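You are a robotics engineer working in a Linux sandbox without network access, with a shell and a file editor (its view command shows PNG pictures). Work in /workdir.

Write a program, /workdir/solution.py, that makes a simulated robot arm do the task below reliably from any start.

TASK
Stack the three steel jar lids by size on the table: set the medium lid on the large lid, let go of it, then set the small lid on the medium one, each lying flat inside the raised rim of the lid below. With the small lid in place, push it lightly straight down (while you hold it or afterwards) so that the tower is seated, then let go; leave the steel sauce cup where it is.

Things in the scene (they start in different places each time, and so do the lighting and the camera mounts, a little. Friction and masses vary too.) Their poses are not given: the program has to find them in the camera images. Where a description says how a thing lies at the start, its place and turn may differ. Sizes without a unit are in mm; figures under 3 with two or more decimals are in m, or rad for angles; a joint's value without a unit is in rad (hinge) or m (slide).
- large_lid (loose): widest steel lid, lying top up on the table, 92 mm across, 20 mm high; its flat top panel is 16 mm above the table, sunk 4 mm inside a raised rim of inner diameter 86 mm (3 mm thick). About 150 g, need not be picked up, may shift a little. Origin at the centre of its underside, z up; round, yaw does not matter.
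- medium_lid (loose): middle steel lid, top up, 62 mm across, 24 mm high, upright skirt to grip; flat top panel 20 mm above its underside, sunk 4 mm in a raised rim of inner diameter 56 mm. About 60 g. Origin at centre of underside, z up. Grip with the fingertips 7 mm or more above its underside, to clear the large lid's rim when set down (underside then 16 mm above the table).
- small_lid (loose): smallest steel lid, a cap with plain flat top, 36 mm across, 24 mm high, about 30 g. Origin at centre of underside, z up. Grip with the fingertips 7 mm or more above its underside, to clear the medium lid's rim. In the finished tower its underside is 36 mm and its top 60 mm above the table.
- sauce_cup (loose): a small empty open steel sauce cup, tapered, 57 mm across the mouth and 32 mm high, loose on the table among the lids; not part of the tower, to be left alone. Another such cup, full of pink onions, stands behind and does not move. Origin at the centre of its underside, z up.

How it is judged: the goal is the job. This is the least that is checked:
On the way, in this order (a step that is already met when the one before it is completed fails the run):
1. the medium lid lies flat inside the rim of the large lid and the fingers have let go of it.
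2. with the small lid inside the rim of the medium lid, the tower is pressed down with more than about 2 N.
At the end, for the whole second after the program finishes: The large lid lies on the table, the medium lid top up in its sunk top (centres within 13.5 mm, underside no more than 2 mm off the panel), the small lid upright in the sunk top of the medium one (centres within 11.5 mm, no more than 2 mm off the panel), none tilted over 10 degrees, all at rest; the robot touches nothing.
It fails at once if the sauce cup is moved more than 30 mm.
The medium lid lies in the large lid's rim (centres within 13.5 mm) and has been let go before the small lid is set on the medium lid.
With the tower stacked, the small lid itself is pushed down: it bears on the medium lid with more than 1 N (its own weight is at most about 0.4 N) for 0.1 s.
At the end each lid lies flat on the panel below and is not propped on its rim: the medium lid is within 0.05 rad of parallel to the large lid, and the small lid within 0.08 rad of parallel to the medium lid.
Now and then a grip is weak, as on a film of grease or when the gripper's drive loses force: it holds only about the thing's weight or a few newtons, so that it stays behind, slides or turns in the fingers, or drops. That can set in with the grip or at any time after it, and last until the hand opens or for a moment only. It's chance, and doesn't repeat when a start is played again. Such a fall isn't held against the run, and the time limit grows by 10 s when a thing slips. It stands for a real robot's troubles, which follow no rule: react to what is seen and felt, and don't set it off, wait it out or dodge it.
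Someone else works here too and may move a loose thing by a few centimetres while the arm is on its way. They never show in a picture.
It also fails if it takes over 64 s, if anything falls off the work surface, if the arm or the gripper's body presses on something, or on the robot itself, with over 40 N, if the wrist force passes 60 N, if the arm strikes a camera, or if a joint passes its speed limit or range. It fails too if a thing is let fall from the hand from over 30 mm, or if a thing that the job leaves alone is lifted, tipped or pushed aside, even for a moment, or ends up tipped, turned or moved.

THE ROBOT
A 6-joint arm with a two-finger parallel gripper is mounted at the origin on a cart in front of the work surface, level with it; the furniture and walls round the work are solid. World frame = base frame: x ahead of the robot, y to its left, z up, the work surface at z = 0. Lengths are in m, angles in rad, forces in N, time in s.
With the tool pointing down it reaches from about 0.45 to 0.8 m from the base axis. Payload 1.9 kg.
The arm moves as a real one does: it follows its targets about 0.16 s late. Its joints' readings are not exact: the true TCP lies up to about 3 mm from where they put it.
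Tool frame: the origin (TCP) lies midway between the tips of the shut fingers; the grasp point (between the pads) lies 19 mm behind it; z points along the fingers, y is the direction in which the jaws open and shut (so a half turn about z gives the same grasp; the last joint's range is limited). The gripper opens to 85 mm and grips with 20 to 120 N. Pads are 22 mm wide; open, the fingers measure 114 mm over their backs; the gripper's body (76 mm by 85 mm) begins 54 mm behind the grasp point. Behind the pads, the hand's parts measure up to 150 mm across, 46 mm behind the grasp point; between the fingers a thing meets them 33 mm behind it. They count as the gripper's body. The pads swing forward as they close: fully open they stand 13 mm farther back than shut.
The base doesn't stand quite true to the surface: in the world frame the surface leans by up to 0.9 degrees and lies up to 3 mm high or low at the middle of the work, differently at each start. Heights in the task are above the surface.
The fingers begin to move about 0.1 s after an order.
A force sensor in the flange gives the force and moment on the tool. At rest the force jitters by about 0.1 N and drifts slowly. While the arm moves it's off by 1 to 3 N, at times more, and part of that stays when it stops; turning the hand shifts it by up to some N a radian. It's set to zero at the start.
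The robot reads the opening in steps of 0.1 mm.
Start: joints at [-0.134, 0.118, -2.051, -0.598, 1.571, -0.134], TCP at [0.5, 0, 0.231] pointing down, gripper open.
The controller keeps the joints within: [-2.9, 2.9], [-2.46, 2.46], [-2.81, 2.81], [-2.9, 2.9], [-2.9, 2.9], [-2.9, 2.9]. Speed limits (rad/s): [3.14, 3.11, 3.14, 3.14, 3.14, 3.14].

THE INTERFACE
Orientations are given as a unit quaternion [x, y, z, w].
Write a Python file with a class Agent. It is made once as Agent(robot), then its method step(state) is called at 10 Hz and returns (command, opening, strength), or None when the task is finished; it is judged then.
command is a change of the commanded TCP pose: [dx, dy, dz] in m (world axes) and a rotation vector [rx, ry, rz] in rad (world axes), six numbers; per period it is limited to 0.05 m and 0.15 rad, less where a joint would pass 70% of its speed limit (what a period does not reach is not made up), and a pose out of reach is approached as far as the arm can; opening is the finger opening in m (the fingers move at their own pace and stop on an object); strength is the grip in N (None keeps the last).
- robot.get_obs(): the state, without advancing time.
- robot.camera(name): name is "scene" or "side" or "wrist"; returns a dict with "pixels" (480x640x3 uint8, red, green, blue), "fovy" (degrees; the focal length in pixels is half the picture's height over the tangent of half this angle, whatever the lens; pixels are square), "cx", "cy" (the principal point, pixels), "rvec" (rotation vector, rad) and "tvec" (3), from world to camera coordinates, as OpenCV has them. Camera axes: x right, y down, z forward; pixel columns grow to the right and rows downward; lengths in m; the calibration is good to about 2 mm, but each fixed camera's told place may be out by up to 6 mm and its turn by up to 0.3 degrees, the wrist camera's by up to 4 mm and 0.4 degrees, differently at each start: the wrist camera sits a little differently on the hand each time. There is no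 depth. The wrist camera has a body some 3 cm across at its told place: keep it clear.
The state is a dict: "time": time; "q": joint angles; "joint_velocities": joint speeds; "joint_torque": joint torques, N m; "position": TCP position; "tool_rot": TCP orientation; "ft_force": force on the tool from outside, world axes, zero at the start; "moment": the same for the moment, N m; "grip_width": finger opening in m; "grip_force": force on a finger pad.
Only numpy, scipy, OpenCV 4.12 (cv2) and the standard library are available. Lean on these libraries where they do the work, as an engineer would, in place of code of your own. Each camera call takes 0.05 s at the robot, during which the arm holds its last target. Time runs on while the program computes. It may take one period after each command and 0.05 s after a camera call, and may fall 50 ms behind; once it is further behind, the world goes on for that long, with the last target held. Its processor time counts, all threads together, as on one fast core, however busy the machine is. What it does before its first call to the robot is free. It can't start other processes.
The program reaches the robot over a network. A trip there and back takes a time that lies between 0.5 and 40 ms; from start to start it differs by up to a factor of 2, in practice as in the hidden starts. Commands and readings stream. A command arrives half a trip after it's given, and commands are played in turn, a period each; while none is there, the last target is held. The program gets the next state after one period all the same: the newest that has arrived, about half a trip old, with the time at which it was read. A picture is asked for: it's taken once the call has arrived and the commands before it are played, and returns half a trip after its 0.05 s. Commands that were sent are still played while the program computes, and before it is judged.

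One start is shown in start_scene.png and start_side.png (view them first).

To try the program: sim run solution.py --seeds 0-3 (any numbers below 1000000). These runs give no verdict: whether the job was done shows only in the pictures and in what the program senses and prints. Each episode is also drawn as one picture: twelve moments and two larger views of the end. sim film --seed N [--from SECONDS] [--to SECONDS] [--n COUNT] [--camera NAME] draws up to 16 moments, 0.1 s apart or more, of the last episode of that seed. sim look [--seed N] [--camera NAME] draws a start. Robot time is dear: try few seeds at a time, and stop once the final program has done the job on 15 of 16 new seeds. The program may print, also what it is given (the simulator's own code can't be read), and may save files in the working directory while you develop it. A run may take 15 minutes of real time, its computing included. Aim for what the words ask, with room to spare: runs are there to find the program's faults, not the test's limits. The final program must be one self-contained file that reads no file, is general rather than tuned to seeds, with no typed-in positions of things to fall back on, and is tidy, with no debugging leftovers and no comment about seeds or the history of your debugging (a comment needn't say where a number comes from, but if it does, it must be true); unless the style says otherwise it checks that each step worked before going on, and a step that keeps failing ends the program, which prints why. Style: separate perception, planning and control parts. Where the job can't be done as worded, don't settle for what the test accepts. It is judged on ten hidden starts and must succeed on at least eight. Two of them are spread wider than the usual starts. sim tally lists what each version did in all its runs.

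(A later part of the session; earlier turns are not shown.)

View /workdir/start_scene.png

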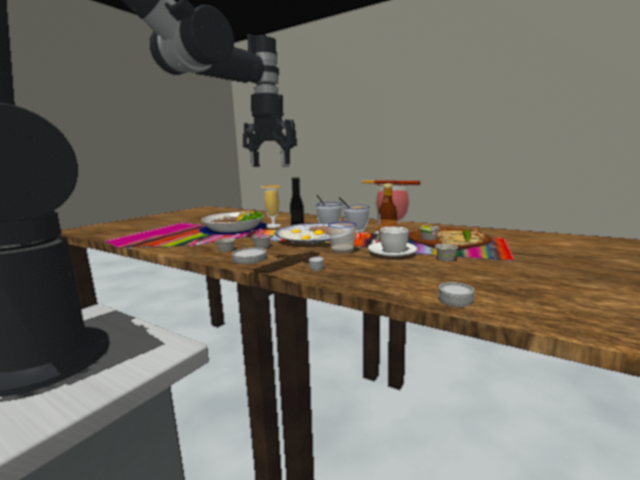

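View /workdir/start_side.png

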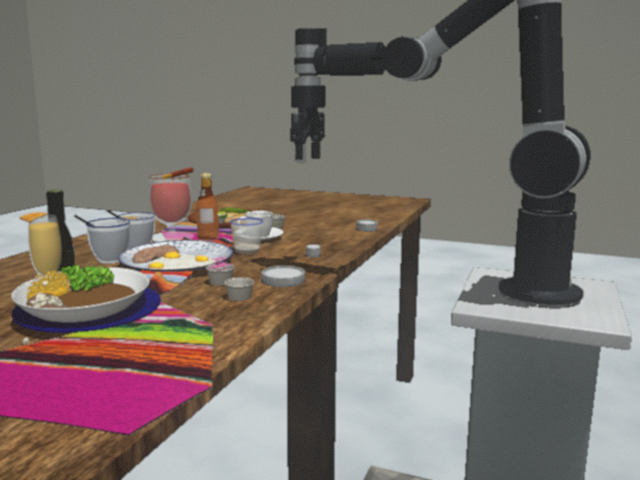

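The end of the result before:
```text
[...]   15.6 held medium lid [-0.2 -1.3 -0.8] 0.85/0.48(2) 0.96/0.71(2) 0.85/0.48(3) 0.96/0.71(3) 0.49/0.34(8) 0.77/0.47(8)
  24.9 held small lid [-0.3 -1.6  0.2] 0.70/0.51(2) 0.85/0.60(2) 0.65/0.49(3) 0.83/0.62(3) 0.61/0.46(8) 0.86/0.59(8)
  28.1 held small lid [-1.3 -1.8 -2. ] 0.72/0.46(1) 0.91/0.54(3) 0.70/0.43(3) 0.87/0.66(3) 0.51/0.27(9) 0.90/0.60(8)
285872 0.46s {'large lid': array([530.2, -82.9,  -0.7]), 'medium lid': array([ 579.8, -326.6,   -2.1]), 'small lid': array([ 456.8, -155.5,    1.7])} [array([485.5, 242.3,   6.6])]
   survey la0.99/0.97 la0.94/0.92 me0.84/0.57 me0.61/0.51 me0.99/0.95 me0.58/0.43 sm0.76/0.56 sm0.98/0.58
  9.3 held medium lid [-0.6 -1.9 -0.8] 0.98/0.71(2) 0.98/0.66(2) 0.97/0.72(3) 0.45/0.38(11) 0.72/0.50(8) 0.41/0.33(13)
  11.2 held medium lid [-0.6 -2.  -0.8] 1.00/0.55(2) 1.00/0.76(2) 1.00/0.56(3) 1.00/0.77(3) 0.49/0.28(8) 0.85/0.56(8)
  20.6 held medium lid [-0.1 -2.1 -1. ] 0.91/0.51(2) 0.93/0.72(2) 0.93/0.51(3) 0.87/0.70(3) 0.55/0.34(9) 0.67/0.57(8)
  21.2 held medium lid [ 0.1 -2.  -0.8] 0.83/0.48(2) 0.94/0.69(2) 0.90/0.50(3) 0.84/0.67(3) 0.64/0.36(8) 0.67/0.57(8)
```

```bash
cd /workdir; PYTHONPATH=dev python3 - <<'E'
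from ed import Ed
with Ed() as e:
    e.rep("if on_steel and count > 1:","if on_steel:")
    e.rep('''    spokes = spokes[view.sees(spokes[:, -1])]
''','''    spokes = spokes[view.sees(spokes[:, -1])]
    if len(spokes) < 8:
        return "hidden"
''')
    e.rep("def find_on_table(self, view, lid):","def find_on_table(self, view, lid, least_score=0.28):")
    e.rep('if lid is LARGE or kind_of_top(view, fit) == "flat":','if fit.score > least_score and (lid is LARGE or kind_of_top(view, fit) == "flat"):')
    e.rep("self.find_on_table(view, other)","self.find_on_table(view, other, least_score=0.45)")
    e.rep("def read_tower(self, view, top=SMALL):","def read_tower(self, view, top):")
    e.sub("    def check_tower","    def locate",'''    def check_tower(self, top):
        """See that the lids up to `top` are seated."""
        found = yield from self.view_tower(top)
        for lid in BELOW:
            if lid not in found:
                raise Setback(f"the {lid.name} is not to be seen on the tower")
            if not self.scene.is_seated(lid):
                raise Setback(f"the {lid.name} is not seated ({self.offset_text(lid)})")
            if lid is top:
                return

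    def offset_text(self, lid):
        return f"{1000 * self.scene.off_centre(lid):.1f} mm off centre"

''')
    e.sub("    def is_seated","    def things",'''    def off_centre(self, lid):
        return flat_distance(self.lids[lid], self.lids[BELOW[lid]])

    def is_seated(self, lid):
        """Whether a lid lies on the panel of the one below, clear of its rim."""
        return lid in self.lids and BELOW.get(lid) in self.lids and self.off_centre(lid) < play(lid) - 0.002

''')
    e.rep('''                yield from self.check_tower(lid)
''','''                yield from self.check_tower(lid)
                self.report(f"the {lid.name} is seated, {self.offset_text(lid)}")
''')
    e.rep('''self.report("done: the tower is stacked and pressed")''','''self.report(f"done: medium lid {self.offset_text(MEDIUM)}, small lid {self.offset_text(SMALL)}")''')
    e.rep('''        arm, scene = self.arm, self.scene
        yield from arm.set_fingers(0.0)
''','''        arm, scene = self.arm, self.scene
        yield from self.check_tower(SMALL)
        yield from arm.set_fingers(0.0)
''')
    e.rep("shut fingertips, then check the tower.","shut fingertips, checking the tower before and after.")
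E
awk 'length>120' solution.py; python3 -m pyflakes solution.py 2>/dev/null; sim run solution.py --seeds 200-207
```

```text
seed 200: ran (31.73 s, 1.89 s of it while the program computed)
  peaks (forces smoothed over 0.04 s; joint_speed as a share of its limit): {'wrist_N': 6.99, 'joint_speed': 0.33}
  printed:
     14.0 s  the medium lid is seated, 1.6 mm off centre
     25.8 s  the small lid is seated, 2.2 mm off centre
     29.4 s  pressed with 6.6 N
     30.3 s  done: medium lid 1.7 mm off centre, small lid 2.5 mm off centre
seed 201: ran (32.62 s, 1.96 s of it while the program computed)
  peaks (forces smoothed over 0.04 s; joint_speed as a share of its limit): {'wrist_N': 6.08, 'joint_speed': 0.33}
  printed:
     14.3 s  the medium lid is seated, 1.2 mm off centre
     26.6 s  the small lid is seated, 2.0 mm off centre
     30.2 s  pressed with 6.0 N
     31.2 s  done: medium lid 1.3 mm off centre, small lid 2.2 mm off centre
seed 202: ran (34.28 s, 1.92 s of it while the program computed)
  peaks (forces smoothed over 0.04 s; joint_speed as a share of its limit): {'wrist_N': 8.84, 'joint_speed': 0.36}
  printed:
     14.9 s  the medium lid is seated, 2.1 mm off centre
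     28.2 s  the small lid is seated, 2.7 mm off centre
     31.9 s  pressed with 6.8 N
     32.8 s  done: medium lid 2.0 mm off centre, small lid 3.1 mm off centre
seed 203: ran (34.88 s, 2.06 s of it while the program computed)
  peaks (forces smoothed over 0.04 s; joint_speed as a share of its limit): {'wrist_N': 9.37, 'joint_speed': 0.26}; upsets: ['medium_lid was moved 23 mm at 4.6 s']
  printed:
     16.6 s  the medium lid is seated, 1.9 mm off centre
     29.0 s  the small lid is seated, 2.6 mm off centre
     32.5 s  pressed with 9.1 N
     33.4 s  done: medium lid 2.1 mm off centre, small lid 2.9 mm off centre
seed 204: ran (31.25 s, 1.9 s of it while the program computed)
  peaks (forces smoothed over 0.04 s; joint_speed as a share of its limit): {'wrist_N': 7.02, 'joint_speed': 0.43}
  printed:
     14.9 s  the medium lid is seated, 1.8 mm off centre
     25.3 s  the small lid is seated, 1.7 mm off centre
     28.9 s  pressed with 7.1 N
     29.8 s  done: medium lid 2.3 mm off centre, small lid 1.9 mm off centre
seed 205: ran (35.53 s, 1.93 s of it while the program computed)
  peaks (forces smoothed over 0.04 s; joint_speed as a share of its limit): {'wrist_N': 6.78, 'joint_speed': 0.25}; upsets: ['medium_lid was moved 21 mm at 3.9 s']
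  printed:
     16.6 s  the medium lid is seated, 1.4 mm off centre
     29.0 s  the small lid is seated, 1.7 mm off centre
     33.2 s  pressed with 6.6 N
     34.1 s  done: medium lid 1.5 mm off centre, small lid 2.1 mm off centre
seed 206: ran (32.31 s, 2.11 s of it while the program computed)
  peaks (forces smoothed over 0.04 s; joint_speed as a share of its limit): {'wrist_N': 7.79, 'joint_speed': 0.3}; upsets: ['medium_lid was moved 22 mm at 4.0 s']
  printed:
     16.3 s  the medium lid is seated, 1.5 mm off centre
     26.3 s  the small lid is seated, 1.3 mm off centre
     29.9 s  pressed with 6.2 N
     30.9 s  done: medium lid 1.6 mm off centre, small lid 1.6 mm off centre
seed 207: ran (34.98 s, 2.06 s of it while the program computed)
  peaks (forces smoothed over 0.04 s; joint_speed as a share of its limit): {'wrist_N': 9.09, 'joint_speed': 0.26}; upsets: ['medium_lid was moved 16 mm at 3.8 s']
  printed:
     16.8 s  the medium lid is seated, 1.4 mm off centre
     28.5 s  the small lid is seated, 1.5 mm off centre
     32.6 s  pressed with 8.9 N
     33.5 s  done: medium lid 1.4 mm off centre, small lid 1.4 mm off centre
seed 200 drawn, picture: /workdir/pics/film_28_200.png
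seed 201 drawn, picture: /workdir/pics/film_28_201.png
seed 202 drawn, picture: /workdir/pics/film_28_202.png
seed 203 drawn, picture: /workdir/pics/film_28_203.png
seed 204 drawn, picture: /workdir/pics/film_28_204.png
seed 205 drawn, picture: /workdir/pics/film_28_205.png
seed 206 drawn, picture: /workdir/pics/film_28_206.png
seed 207 drawn, picture: /workdir/pics/film_28_207.png
8 run
```

```bash
cd /workdir; sim run solution.py --seeds 208-215 | grep -v drawn; python3 - <<'E'
import cv2,numpy as np,glob
ims=[]
for s in range(200,216):
    im=cv2.imread(sorted(glob.glob(f'pics/film_*_{s}.png'))[-1])
    a=np.hstack([im[675+90:675+340,220:470],cv2.resize(im[675+170:675+320,730:970],(400,250),interpolation=cv2.INTER_CUBIC)])
    cv2.putText(a,str(s),(4,20),0,.7,(0,255,0),2); ims.append(a)
ims+=[a*0]*2
cv2.imwrite('m0.png',np.vstack([np.hstack(ims[i:i+3]) for i in range(0,18,3)]))
E
```

View /workdir/m0.png

```text
seed 208: ran (32.08 s, 1.83 s of it while the program computed)
  peaks (forces smoothed over 0.04 s; joint_speed as a share of its limit): {'wrist_N': 6.79, 'joint_speed': 0.24}
  printed:
     14.6 s  the medium lid is seated, 0.3 mm off centre
     25.6 s  the small lid is seated, 2.3 mm off centre
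     29.7 s  pressed with 5.8 N
     30.7 s  done: medium lid 0.2 mm off centre, small lid 2.7 mm off centre
seed 209: ran (30.96 s, 1.98 s of it while the program computed)
  peaks (forces smoothed over 0.04 s; joint_speed as a share of its limit): {'wrist_N': 7.46, 'joint_speed': 0.34}
  printed:
     13.9 s  the medium lid is seated, 0.6 mm off centre
     24.4 s  the small lid is seated, 2.0 mm off centre
     28.6 s  pressed with 7.0 N
     29.5 s  done: medium lid 0.8 mm off centre, small lid 2.3 mm off centre
seed 210: ran (33.28 s, 1.96 s of it while the program computed)
  peaks (forces smoothed over 0.04 s; joint_speed as a share of its limit): {'wrist_N': 5.85, 'joint_speed': 0.26}; upsets: ['medium_lid was moved 23 mm at 4.4 s']
  printed:
     16.7 s  the medium lid is seated, 0.9 mm off centre
     27.2 s  the small lid is seated, 2.3 mm off centre
     30.9 s  pressed with 5.4 N
     31.9 s  done: medium lid 1.1 mm off centre, small lid 2.5 mm off centre
seed 211: ran (40.26 s, 2.25 s of it while the program computed)
  peaks (forces smoothed over 0.04 s; joint_speed as a share of its limit): {'wrist_N': 7.73, 'joint_speed': 0.28}; upsets: ['medium_lid was moved 22 mm at 3.9 s']
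  printed:
      8.9 s  setback: the medium lid slipped out of the fingers
     21.4 s  the medium lid is seated, 1.2 mm off centre
     33.7 s  the small lid is seated, 2.9 mm off centre
     37.9 s  pressed with 7.9 N
     38.8 s  done: medium lid 1.2 mm off centre, small lid 3.0 mm off centre
seed 212: ran (31.53 s, 1.87 s of it while the program computed)
  peaks (forces smoothed over 0.04 s; joint_speed as a share of its limit): {'wrist_N': 8.54, 'joint_speed': 0.39}
  printed:
     13.9 s  the medium lid is seated, 1.1 mm off centre
     25.1 s  the small lid is seated, 1.4 mm off centre
     29.1 s  pressed with 7.1 N
     30.1 s  done: medium lid 1.2 mm off centre, small lid 1.5 mm off centre
seed 213: ran (39.31 s, 2.17 s of it while the program computed)
  peaks (forces smoothed over 0.04 s; joint_speed as a share of its limit): {'wrist_N': 8.23, 'joint_speed': 0.24}
  printed:
      7.9 s  setback: the medium lid slipped out of the fingers
     20.1 s  the medium lid is seated, 2.4 mm off centre
     32.9 s  the small lid is seated, 2.0 mm off centre
     36.9 s  pressed with 8.1 N
     37.9 s  done: medium lid 2.4 mm off centre, small lid 2.2 mm off centre
seed 214: ran (34.39 s, 1.87 s of it while the program computed)
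  peaks (forces smoothed over 0.04 s; joint_speed as a share of its limit): {'wrist_N': 7.81, 'joint_speed': 0.28}; upsets: ['medium_lid was moved 24 mm at 3.8 s']
  printed:
     16.4 s  the medium lid is seated, 0.9 mm off centre
     28.3 s  the small lid is seated, 1.7 mm off centre
     32.0 s  pressed with 7.8 N
     33.0 s  done: medium lid 1.1 mm off centre, small lid 1.8 mm off centre
seed 215: ran (32.18 s, 1.94 s of it while the program computed)
  peaks (forces smoothed over 0.04 s; joint_speed as a share of its limit): {'wrist_N': 7.1, 'joint_speed': 0.27}; upsets: ['medium_lid was moved 25 mm at 4.2 s']
  printed:
     16.3 s  the medium lid is seated, 1.3 mm off centre
     26.2 s  the small lid is seated, 1.0 mm off centre
     29.8 s  pressed with 6.1 N
     30.8 s  done: medium lid 1.3 mm off centre, small lid 1.4 mm off centre
8 run
```

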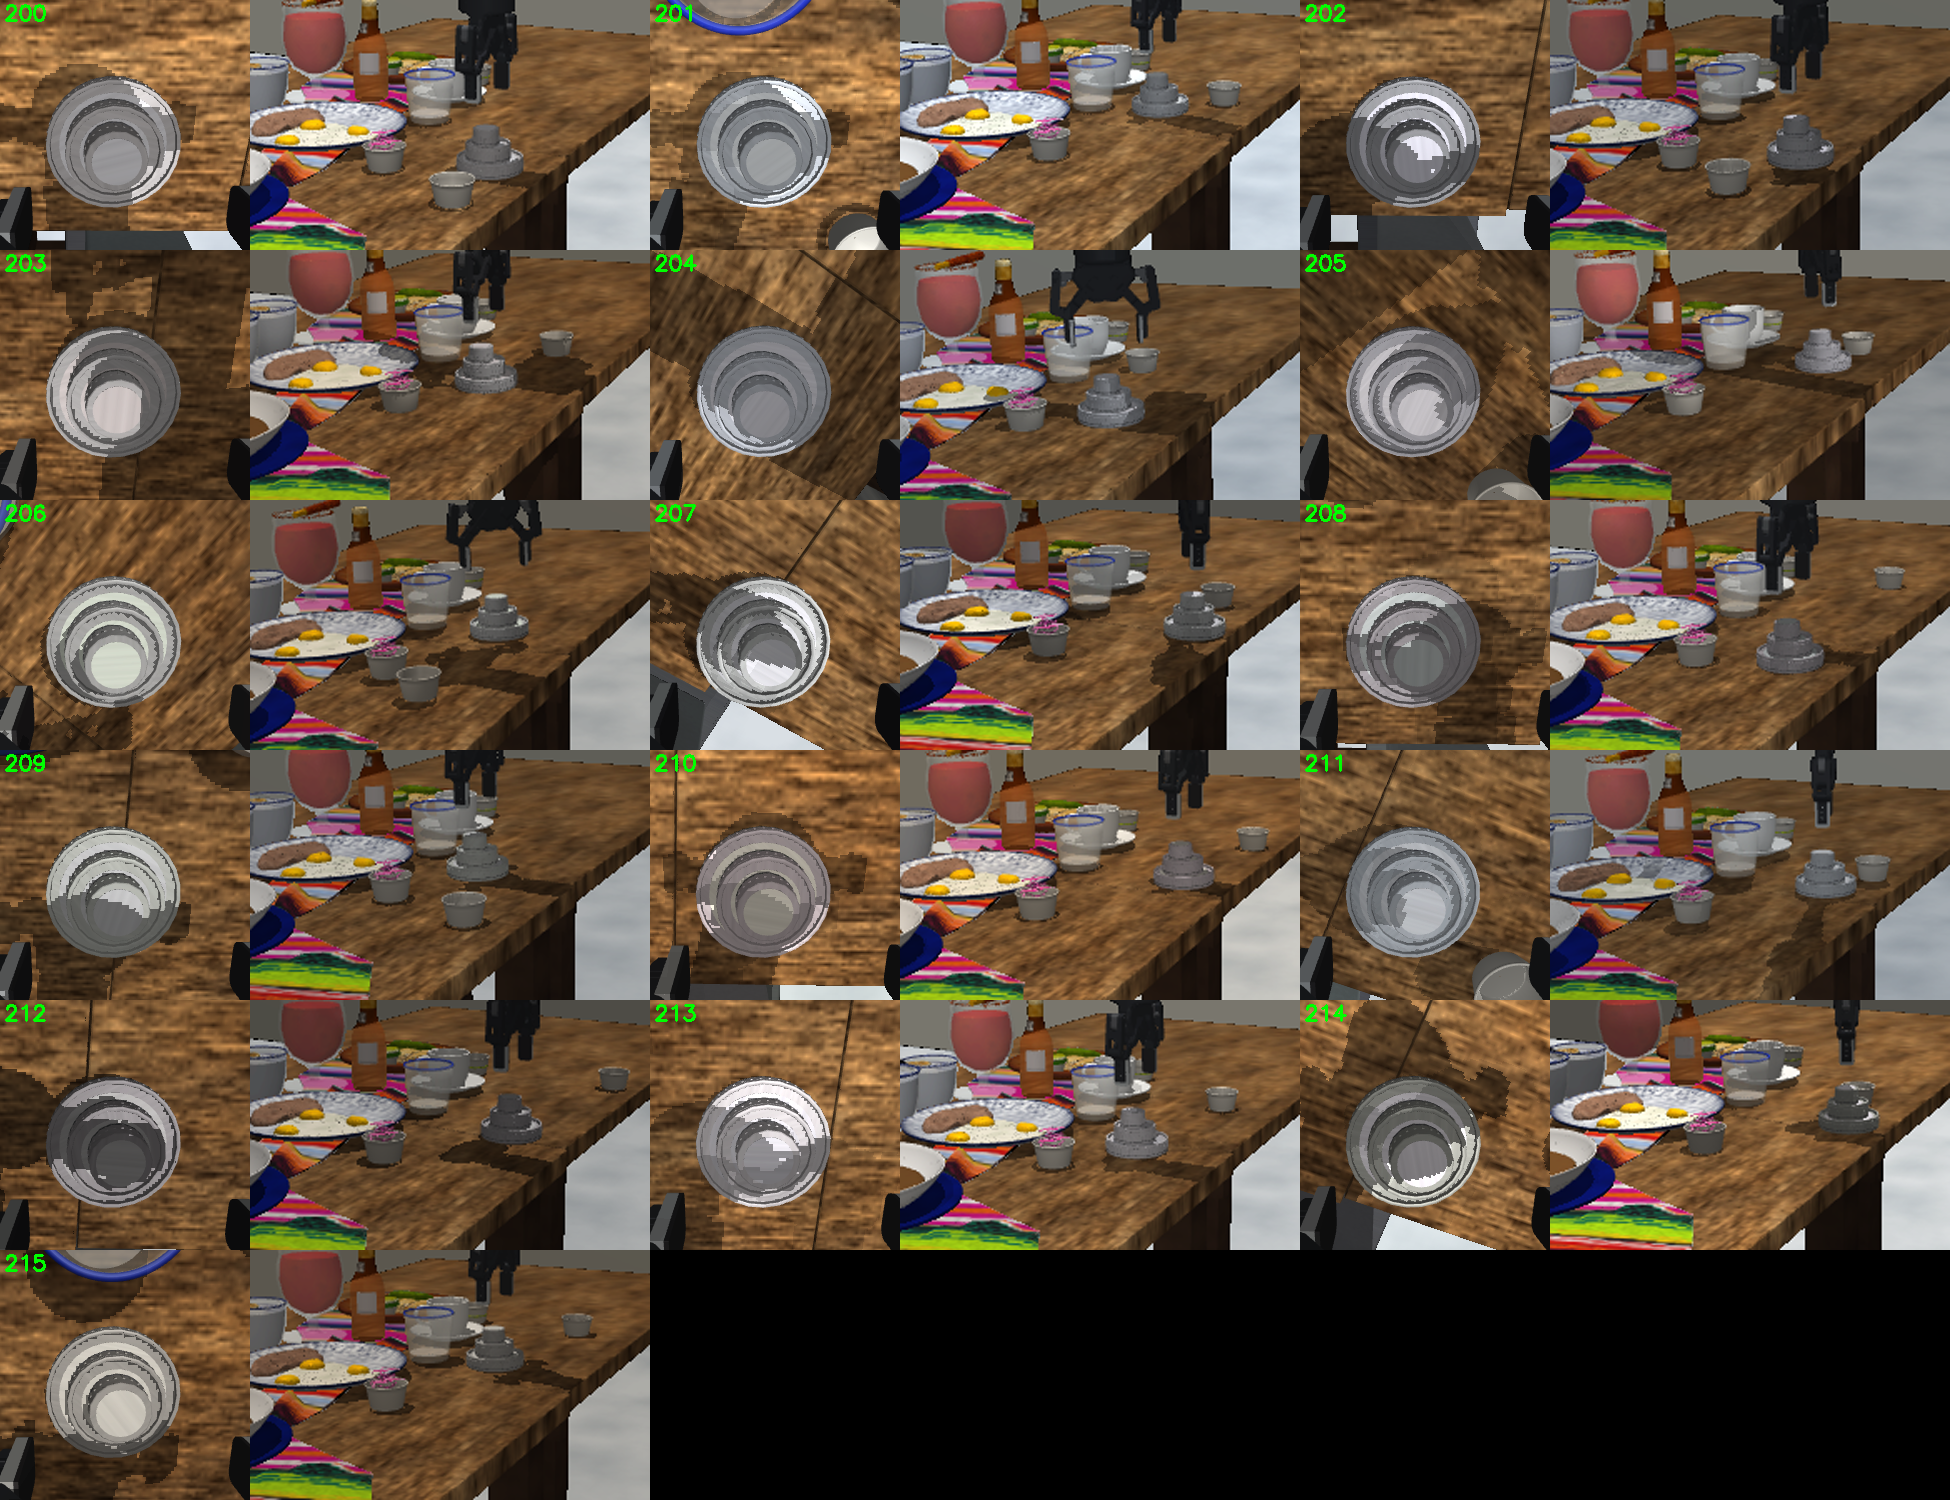

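```bash
cd /workdir; sim tally; sed -n 316,545p solution.py; grep -nE "open\(|pickle|seed" solution.py; f=$(sim film --seed 211 --from 8 --to 9.5 --n 8 --camera wrist | grep -o '/workdir.*png'); cp $f m0.png
```

View /workdir/m0.png

```text
version 1, dev/probe.py: 2 runs, on seeds 5-6; peak wrist force 2 N, highest fall 0 mm, largest shift of a thing to be left alone 0 mm
version 2, dev/recorded.py: 2 runs, on seeds 0-1; peak wrist force 61 N, highest fall 0 mm, largest shift of a thing to be left alone 0 mm
version 3, dev/recorded.py: 1 runs, on seeds 0; peak wrist force 61 N, highest fall 0 mm, largest shift of a thing to be left alone 0 mm
version 4, dev/recorded.py: 2 runs, on seeds 0-1; peak wrist force 9 N, highest fall 0 mm, largest shift of a thing to be left alone 0 mm
version 5, dev/recorded.py: 4 runs, on seeds 2-5; peak wrist force 9 N, highest fall 0 mm, largest shift of a thing to be left alone 0 mm
version 6, dev/recorded.py: 6 runs, on seeds 3,6-10; peak wrist force 9 N, highest fall 0 mm, largest shift of a thing to be left alone 0 mm
version 7, dev/offset_test.py: 1 runs, on seeds 9; peak wrist force 6 N, highest fall 1 mm, largest shift of a thing to be left alone 0 mm
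version 8, dev/offset_test.py: 1 runs, on seeds 10; peak wrist force 8 N, highest fall 0 mm, largest shift of a thing to be left alone 0 mm
version 9, dev/offset_test.py: 1 runs, on seeds 4; peak wrist force 8 N, highest fall 3 mm, largest shift of a thing to be left alone 0 mm
version 10, solution.py as it stands: 16 runs, on seeds 200-215; peak wrist force 9 N, highest fall 0 mm, largest shift of a thing to be left alone 0 mm
                    and all(flat_distance(fit.position, lid) > CUP.radius for lid in self.lids.values())):
                self.cups = [cup for cup in self.cups if flat_distance(cup, fit.position) > 0.05]
                self.cups.append(fit.position)

    def note_neighbours(self, view, lid):
        """Bring the places of the things around a lid up to date; they may have been moved."""
        for other, place in list(self.lids.items()):
            if 0.03 < flat_distance(place, self.lids[lid]) < 0.14 and not self.is_seated(other):
                self.find_on_table(view, other, least_score=0.45)
        self.note_cups(view, self.lids[lid], 0.12)

    def find_on_table(self, view, lid, least_score=0.28):
        """Look for a lid around its last known place."""
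        for lift in (0.0, -0.01, 0.01):
            for fit in sightings(view, lid, self.lids[lid] + lift * UP, 0.08, height_doubt=0.015):
                if fit.score > least_score and (lid is LARGE or kind_of_top(view, fit) == "flat"):
                    self.lids[lid] = fit.position
                    return True
        return False

    def find_on_lid(self, view, lid, below):
        """Look for a lid on top of another one."""
        seat = self.lids[below] + below.panel * UP
        for fit in sightings(view, lid, seat, 0.03, height_doubt=0.002, on_steel=True, count=4, need=0.6):
            # Far off centre, the lower lid's own skirt can pass for the upper one's.
            if fit.support > 0.8 or flat_distance(fit.position, seat) < play(lid):
                self.lids[lid] = fit.position
                return True
        return False

    def read_tower(self, view, top):
        """Find the lids of the tower from the bottom up to `top`; return those that were seen."""
        if not self.find_on_table(view, LARGE):
            return []
        found = [LARGE]
        for lid, below in BELOW.items():
            if below is top or not self.find_on_lid(view, lid, below):
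                break
            found.append(lid)
        return found

    def is_complete(self):
        return len(self.lids) == 3

    def off_centre(self, lid):
        return flat_distance(self.lids[lid], self.lids[BELOW[lid]])

    def is_seated(self, lid):
        """Whether a lid lies on the panel of the one below, clear of its rim."""
        return lid in self.lids and BELOW.get(lid) in self.lids and self.off_centre(lid) < play(lid) - 0.002

    def things(self, without=()):
        return ([(lid, place) for lid, place in self.lids.items() if lid not in without]
                + [(CUP, cup) for cup in self.cups])

    def clutter_clearance(self, points):
        cells = (points[..., :2] - self.CORNER[:2]) / self.CELL
        return map_coordinates(self.clutter_distance, [cells[..., 1], cells[..., 0]], order=1, mode="nearest")

    def clearance(self, points, without):
        """Level distance from the points to the nearest lid or cup."""
        gaps = [flat_distance(points, place) - shape.radius for shape, place in self.things(without)]
        return np.min(gaps + [np.ones(points.shape[:-1])], axis=0)


def find_held(view, lid, expected):
    """Position of the lid between the fingers, over the table or over another lid."""
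    fits = []
    for sag in (0.0, 0.005, 0.01):
        for on_steel in (False, True):
            fits += sightings(view, lid, expected - sag * UP, 0.008, 0.003, on_steel, count=1, need=0.6)
    if not fits:
        return None
    best = max(fits, key=lambda fit: fit.score - 10 * abs(fit.position[2] - expected[2])).position
    return view.onto_level(best[None], min(best[2], expected[2] + 0.001))[0]  # a lid can only sink


# --------------------------------------------------------------------------------- planning

TIP_HEIGHT = 0.012     # of the fingertips above a gripped lid's underside
CARRY_HEIGHT = 0.055   # of a carried lid's underside above the table: over the cups and the tower
TRAVEL_HEIGHT = 0.095  # of the empty hand's TCP above the table
SEARCH_HEIGHT = 0.2     # of the TCP when looking for a lost lid
OVERVIEWS = [(0.52, 0.10, 0.33), (0.52, -0.20, 0.33)]        # TCP places for a survey
OUTER_OVERVIEWS = [(0.55, 0.30, 0.33), (0.55, -0.40, 0.33)]  # and for lids that it misses


def approach_opening(lid):
    return min(MAX_OPENING, 2 * lid.radius + 0.026)


def release_opening(lid):
    return 2 * lid.radius + 0.014


def grasp_point(lid, position):
    """TCP position at which the fingers close on the lid's skirt."""
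    return position + (TIP_HEIGHT - pad_setback(2 * lid.radius)) * UP


def choose_yaw(scene, centre, opening, without, prefer=0.0):
    """The turn of the hand, near the preferred one, that keeps it clear of the neighbours."""
    fingers = box((-0.014, 0.014), (opening / 2, opening / 2 + 0.022), (0, 0), 4)
    body = box((-0.02, 0.02), (0.0, HAND_SPAN / 2), (0, 0), 4)

    def cost(yaw):
        turn = Rotation.from_euler("z", [yaw, yaw + np.pi]).as_matrix().transpose(0, 2, 1)
        tips = centre + fingers @ turn
        return (max(0.0, 0.018 - scene.clearance(tips, without).min())
                + max(0.0, 0.018 - scene.clutter_clearance(tips).min())
                + 0.5 * max(0.0, 0.01 - scene.clutter_clearance(centre + body @ turn).min())
                + 0.002 * abs(yaw - prefer) + 0.001 * abs(yaw))

    return min(np.radians(np.arange(-90, 91, 10)), key=cost)


def carry_route(scene, lid, start, goal):
    """A short, gently bowed path that keeps a carried lid over bare table where there is room."""
    along = np.linspace(0, 1, 30)[:, None]
    across = np.cross(UP, goal - start) / max(flat_distance(goal, start), 0.05)
    bows = [along ** a * (1 - along) ** b for a, b in ((1, 1), (1, 3), (3, 1))]
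    routes = [start + along * (goal - start) + bow / bow.max() * depth * across
              for bow in bows for depth in np.linspace(-0.1, 0.1, 21)]

    def cost(route):
        crowding = np.maximum(0, lid.radius + 0.012 - scene.clearance(route, without=(lid, LARGE, MEDIUM)))
        overhang = np.maximum(0, scene.edge + lid.radius + 0.02 - route[:, 0])
        clutter = np.maximum(0, 0.05 - scene.clutter_clearance(route))
        strides = np.linalg.norm(np.diff(route, axis=0), axis=1)
        return strides @ (1 + 100 * crowding + 300 * overhang + 200 * clutter)[1:]

    return min(routes, key=cost)


# ---------------------------------------------------------------------------------- control

class Setback(Exception):
    """A step did not have the result it should have had."""


class Arm:
    """Motion primitives. Each is a generator that yields one command per control period."""
    PERIOD = 0.1
    GRIP = 25.0
    BUMP_FORCE = 10.0
    TOUCH_FORCE = 2.0
    LEAD_IN = 0.008  # the arm is stiff and late, so it feels its way from this far above a touch

    def __init__(self, robot, state):
        self.robot = robot
        self.state = state
        self.target = np.array(state["position"])
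        self.yaw = 0.0
        self.opening = MAX_OPENING
        self.held = None

    @property
    def position(self):
        return np.array(self.state["position"])

    @property
    def turn(self):
        return Rotation.from_quat(self.state["tool_rot"])

    def has_grip_on(self, lid):
        return abs(self.state["grip_width"] - 2 * lid.radius) < 0.005

    def grip_is_firm(self):
        return self.state["grip_force"] > 0.4 * self.GRIP

    def command(self, target=None, yaw=None):
        target = self.target if target is None else target
        yaw = self.yaw if yaw is None else yaw
        command = [*(target - self.target), 0.0, 0.0, yaw - self.yaw]
        self.target, self.yaw = target, yaw
        return command, self.opening, self.GRIP

    def tick(self, target=None, yaw=None):
        """One period. If the held lid is gone, stop the fingers from coming down on it."""
        yield self.command(target, yaw)
        if self.held and not self.has_grip_on(self.held):
            lid, self.held = self.held, None
            self.opening = release_opening(lid)
            yield self.command(np.append(self.target[:2], max(self.target[2], self.position[2] + 0.005)))
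            raise Setback(f"the {lid.name} slipped out of the fingers")

    def wait(self, periods):
        for _ in range(periods):
            yield from self.tick()

    def move(self, path, yaw=None, speed=0.3, guarded=True):
        """Follow a path (or go to a point) with a smooth start and stop; give way on a bump."""
        path = np.vstack([self.target, path])
        way = np.append(0, np.cumsum(np.linalg.norm(np.diff(path, axis=0), axis=1)))
        first_yaw, swing = self.yaw, 0.0 if yaw is None else yaw - self.yaw
        duration = max(1.5 * way[-1] / speed, 2.0 * np.sqrt(way[-1]), 1.5 * abs(swing) / 1.3, self.PERIOD)
        force = np.array(self.state["ft_force"])
        for phase in np.linspace(0, 1, int(np.ceil(duration / self.PERIOD)) + 1)[1:]:
            share = phase * phase * (3 - 2 * phase)
            point = np.array([np.interp(share * way[-1], way, axis) for axis in path.T])
            yield from self.tick(point, first_yaw + share * swing)
            if guarded and np.linalg.norm(self.state["ft_force"] - force) > self.BUMP_FORCE:
                yield from self.tick(self.position + 0.005 * UP)
                raise Setback("the hand bumped into something")

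    def rise_to(self, height, speed=0.3):
        if self.target[2] < height:
            yield from self.move(np.append(self.target[:2], height), speed=speed, guarded=False)

    def settle(self):
        """Wait until the arm has come to rest at its target."""
        yield from self.tick()
        for _ in range(12):
            yield from self.tick()
            if (np.abs(self.state["joint_velocities"]).max() < 0.03
                    and np.linalg.norm(self.position - self.target) < 0.004):
                return
        self.target = self.position  # the controller cut a command short

    def set_fingers(self, opening):
        """Order an opening and wait until the fingers stand still."""
        self.opening = opening
        yield from self.wait(2)
        for _ in range(12):
            width = self.state["grip_width"]
            yield from self.tick()
            if abs(self.state["grip_width"] - width) < 0.0005:
                break

    def mean_lift(self, periods):
```

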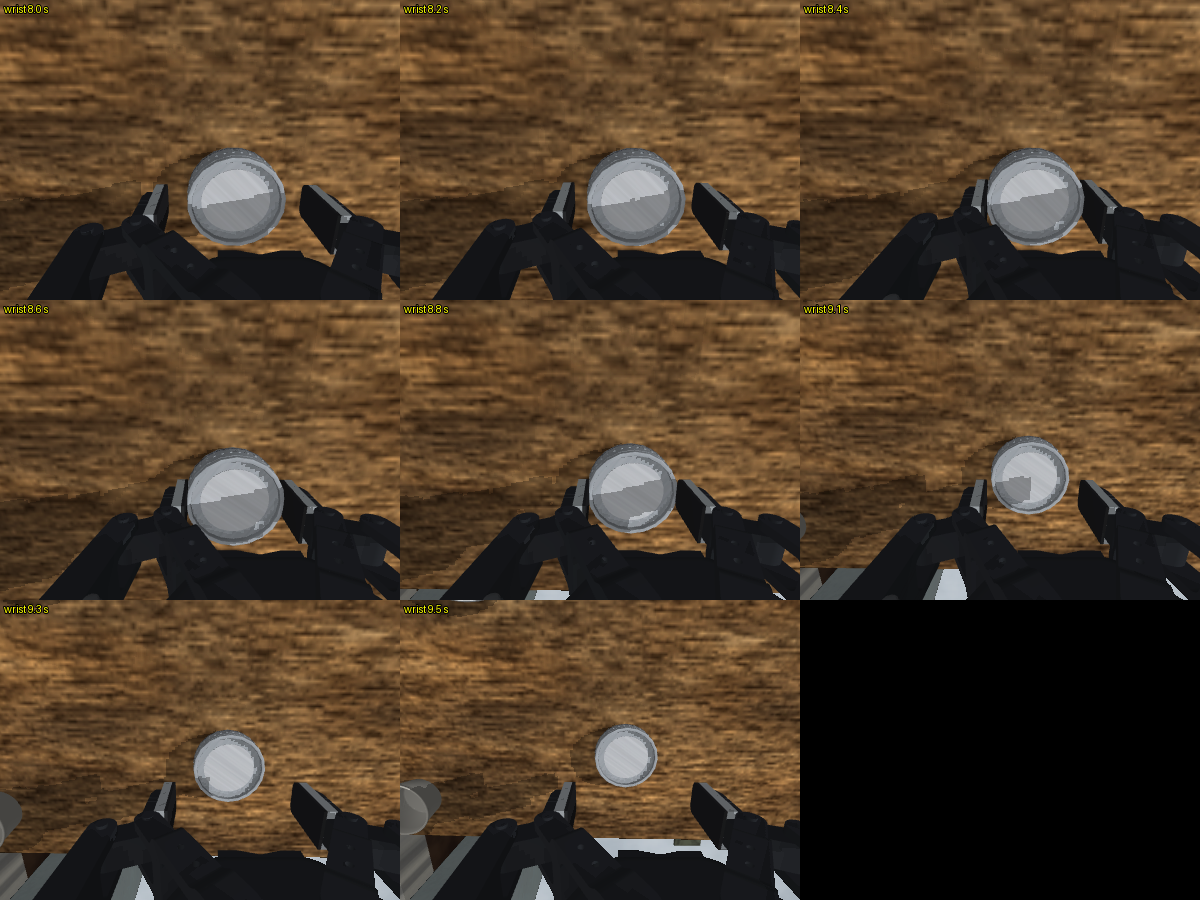

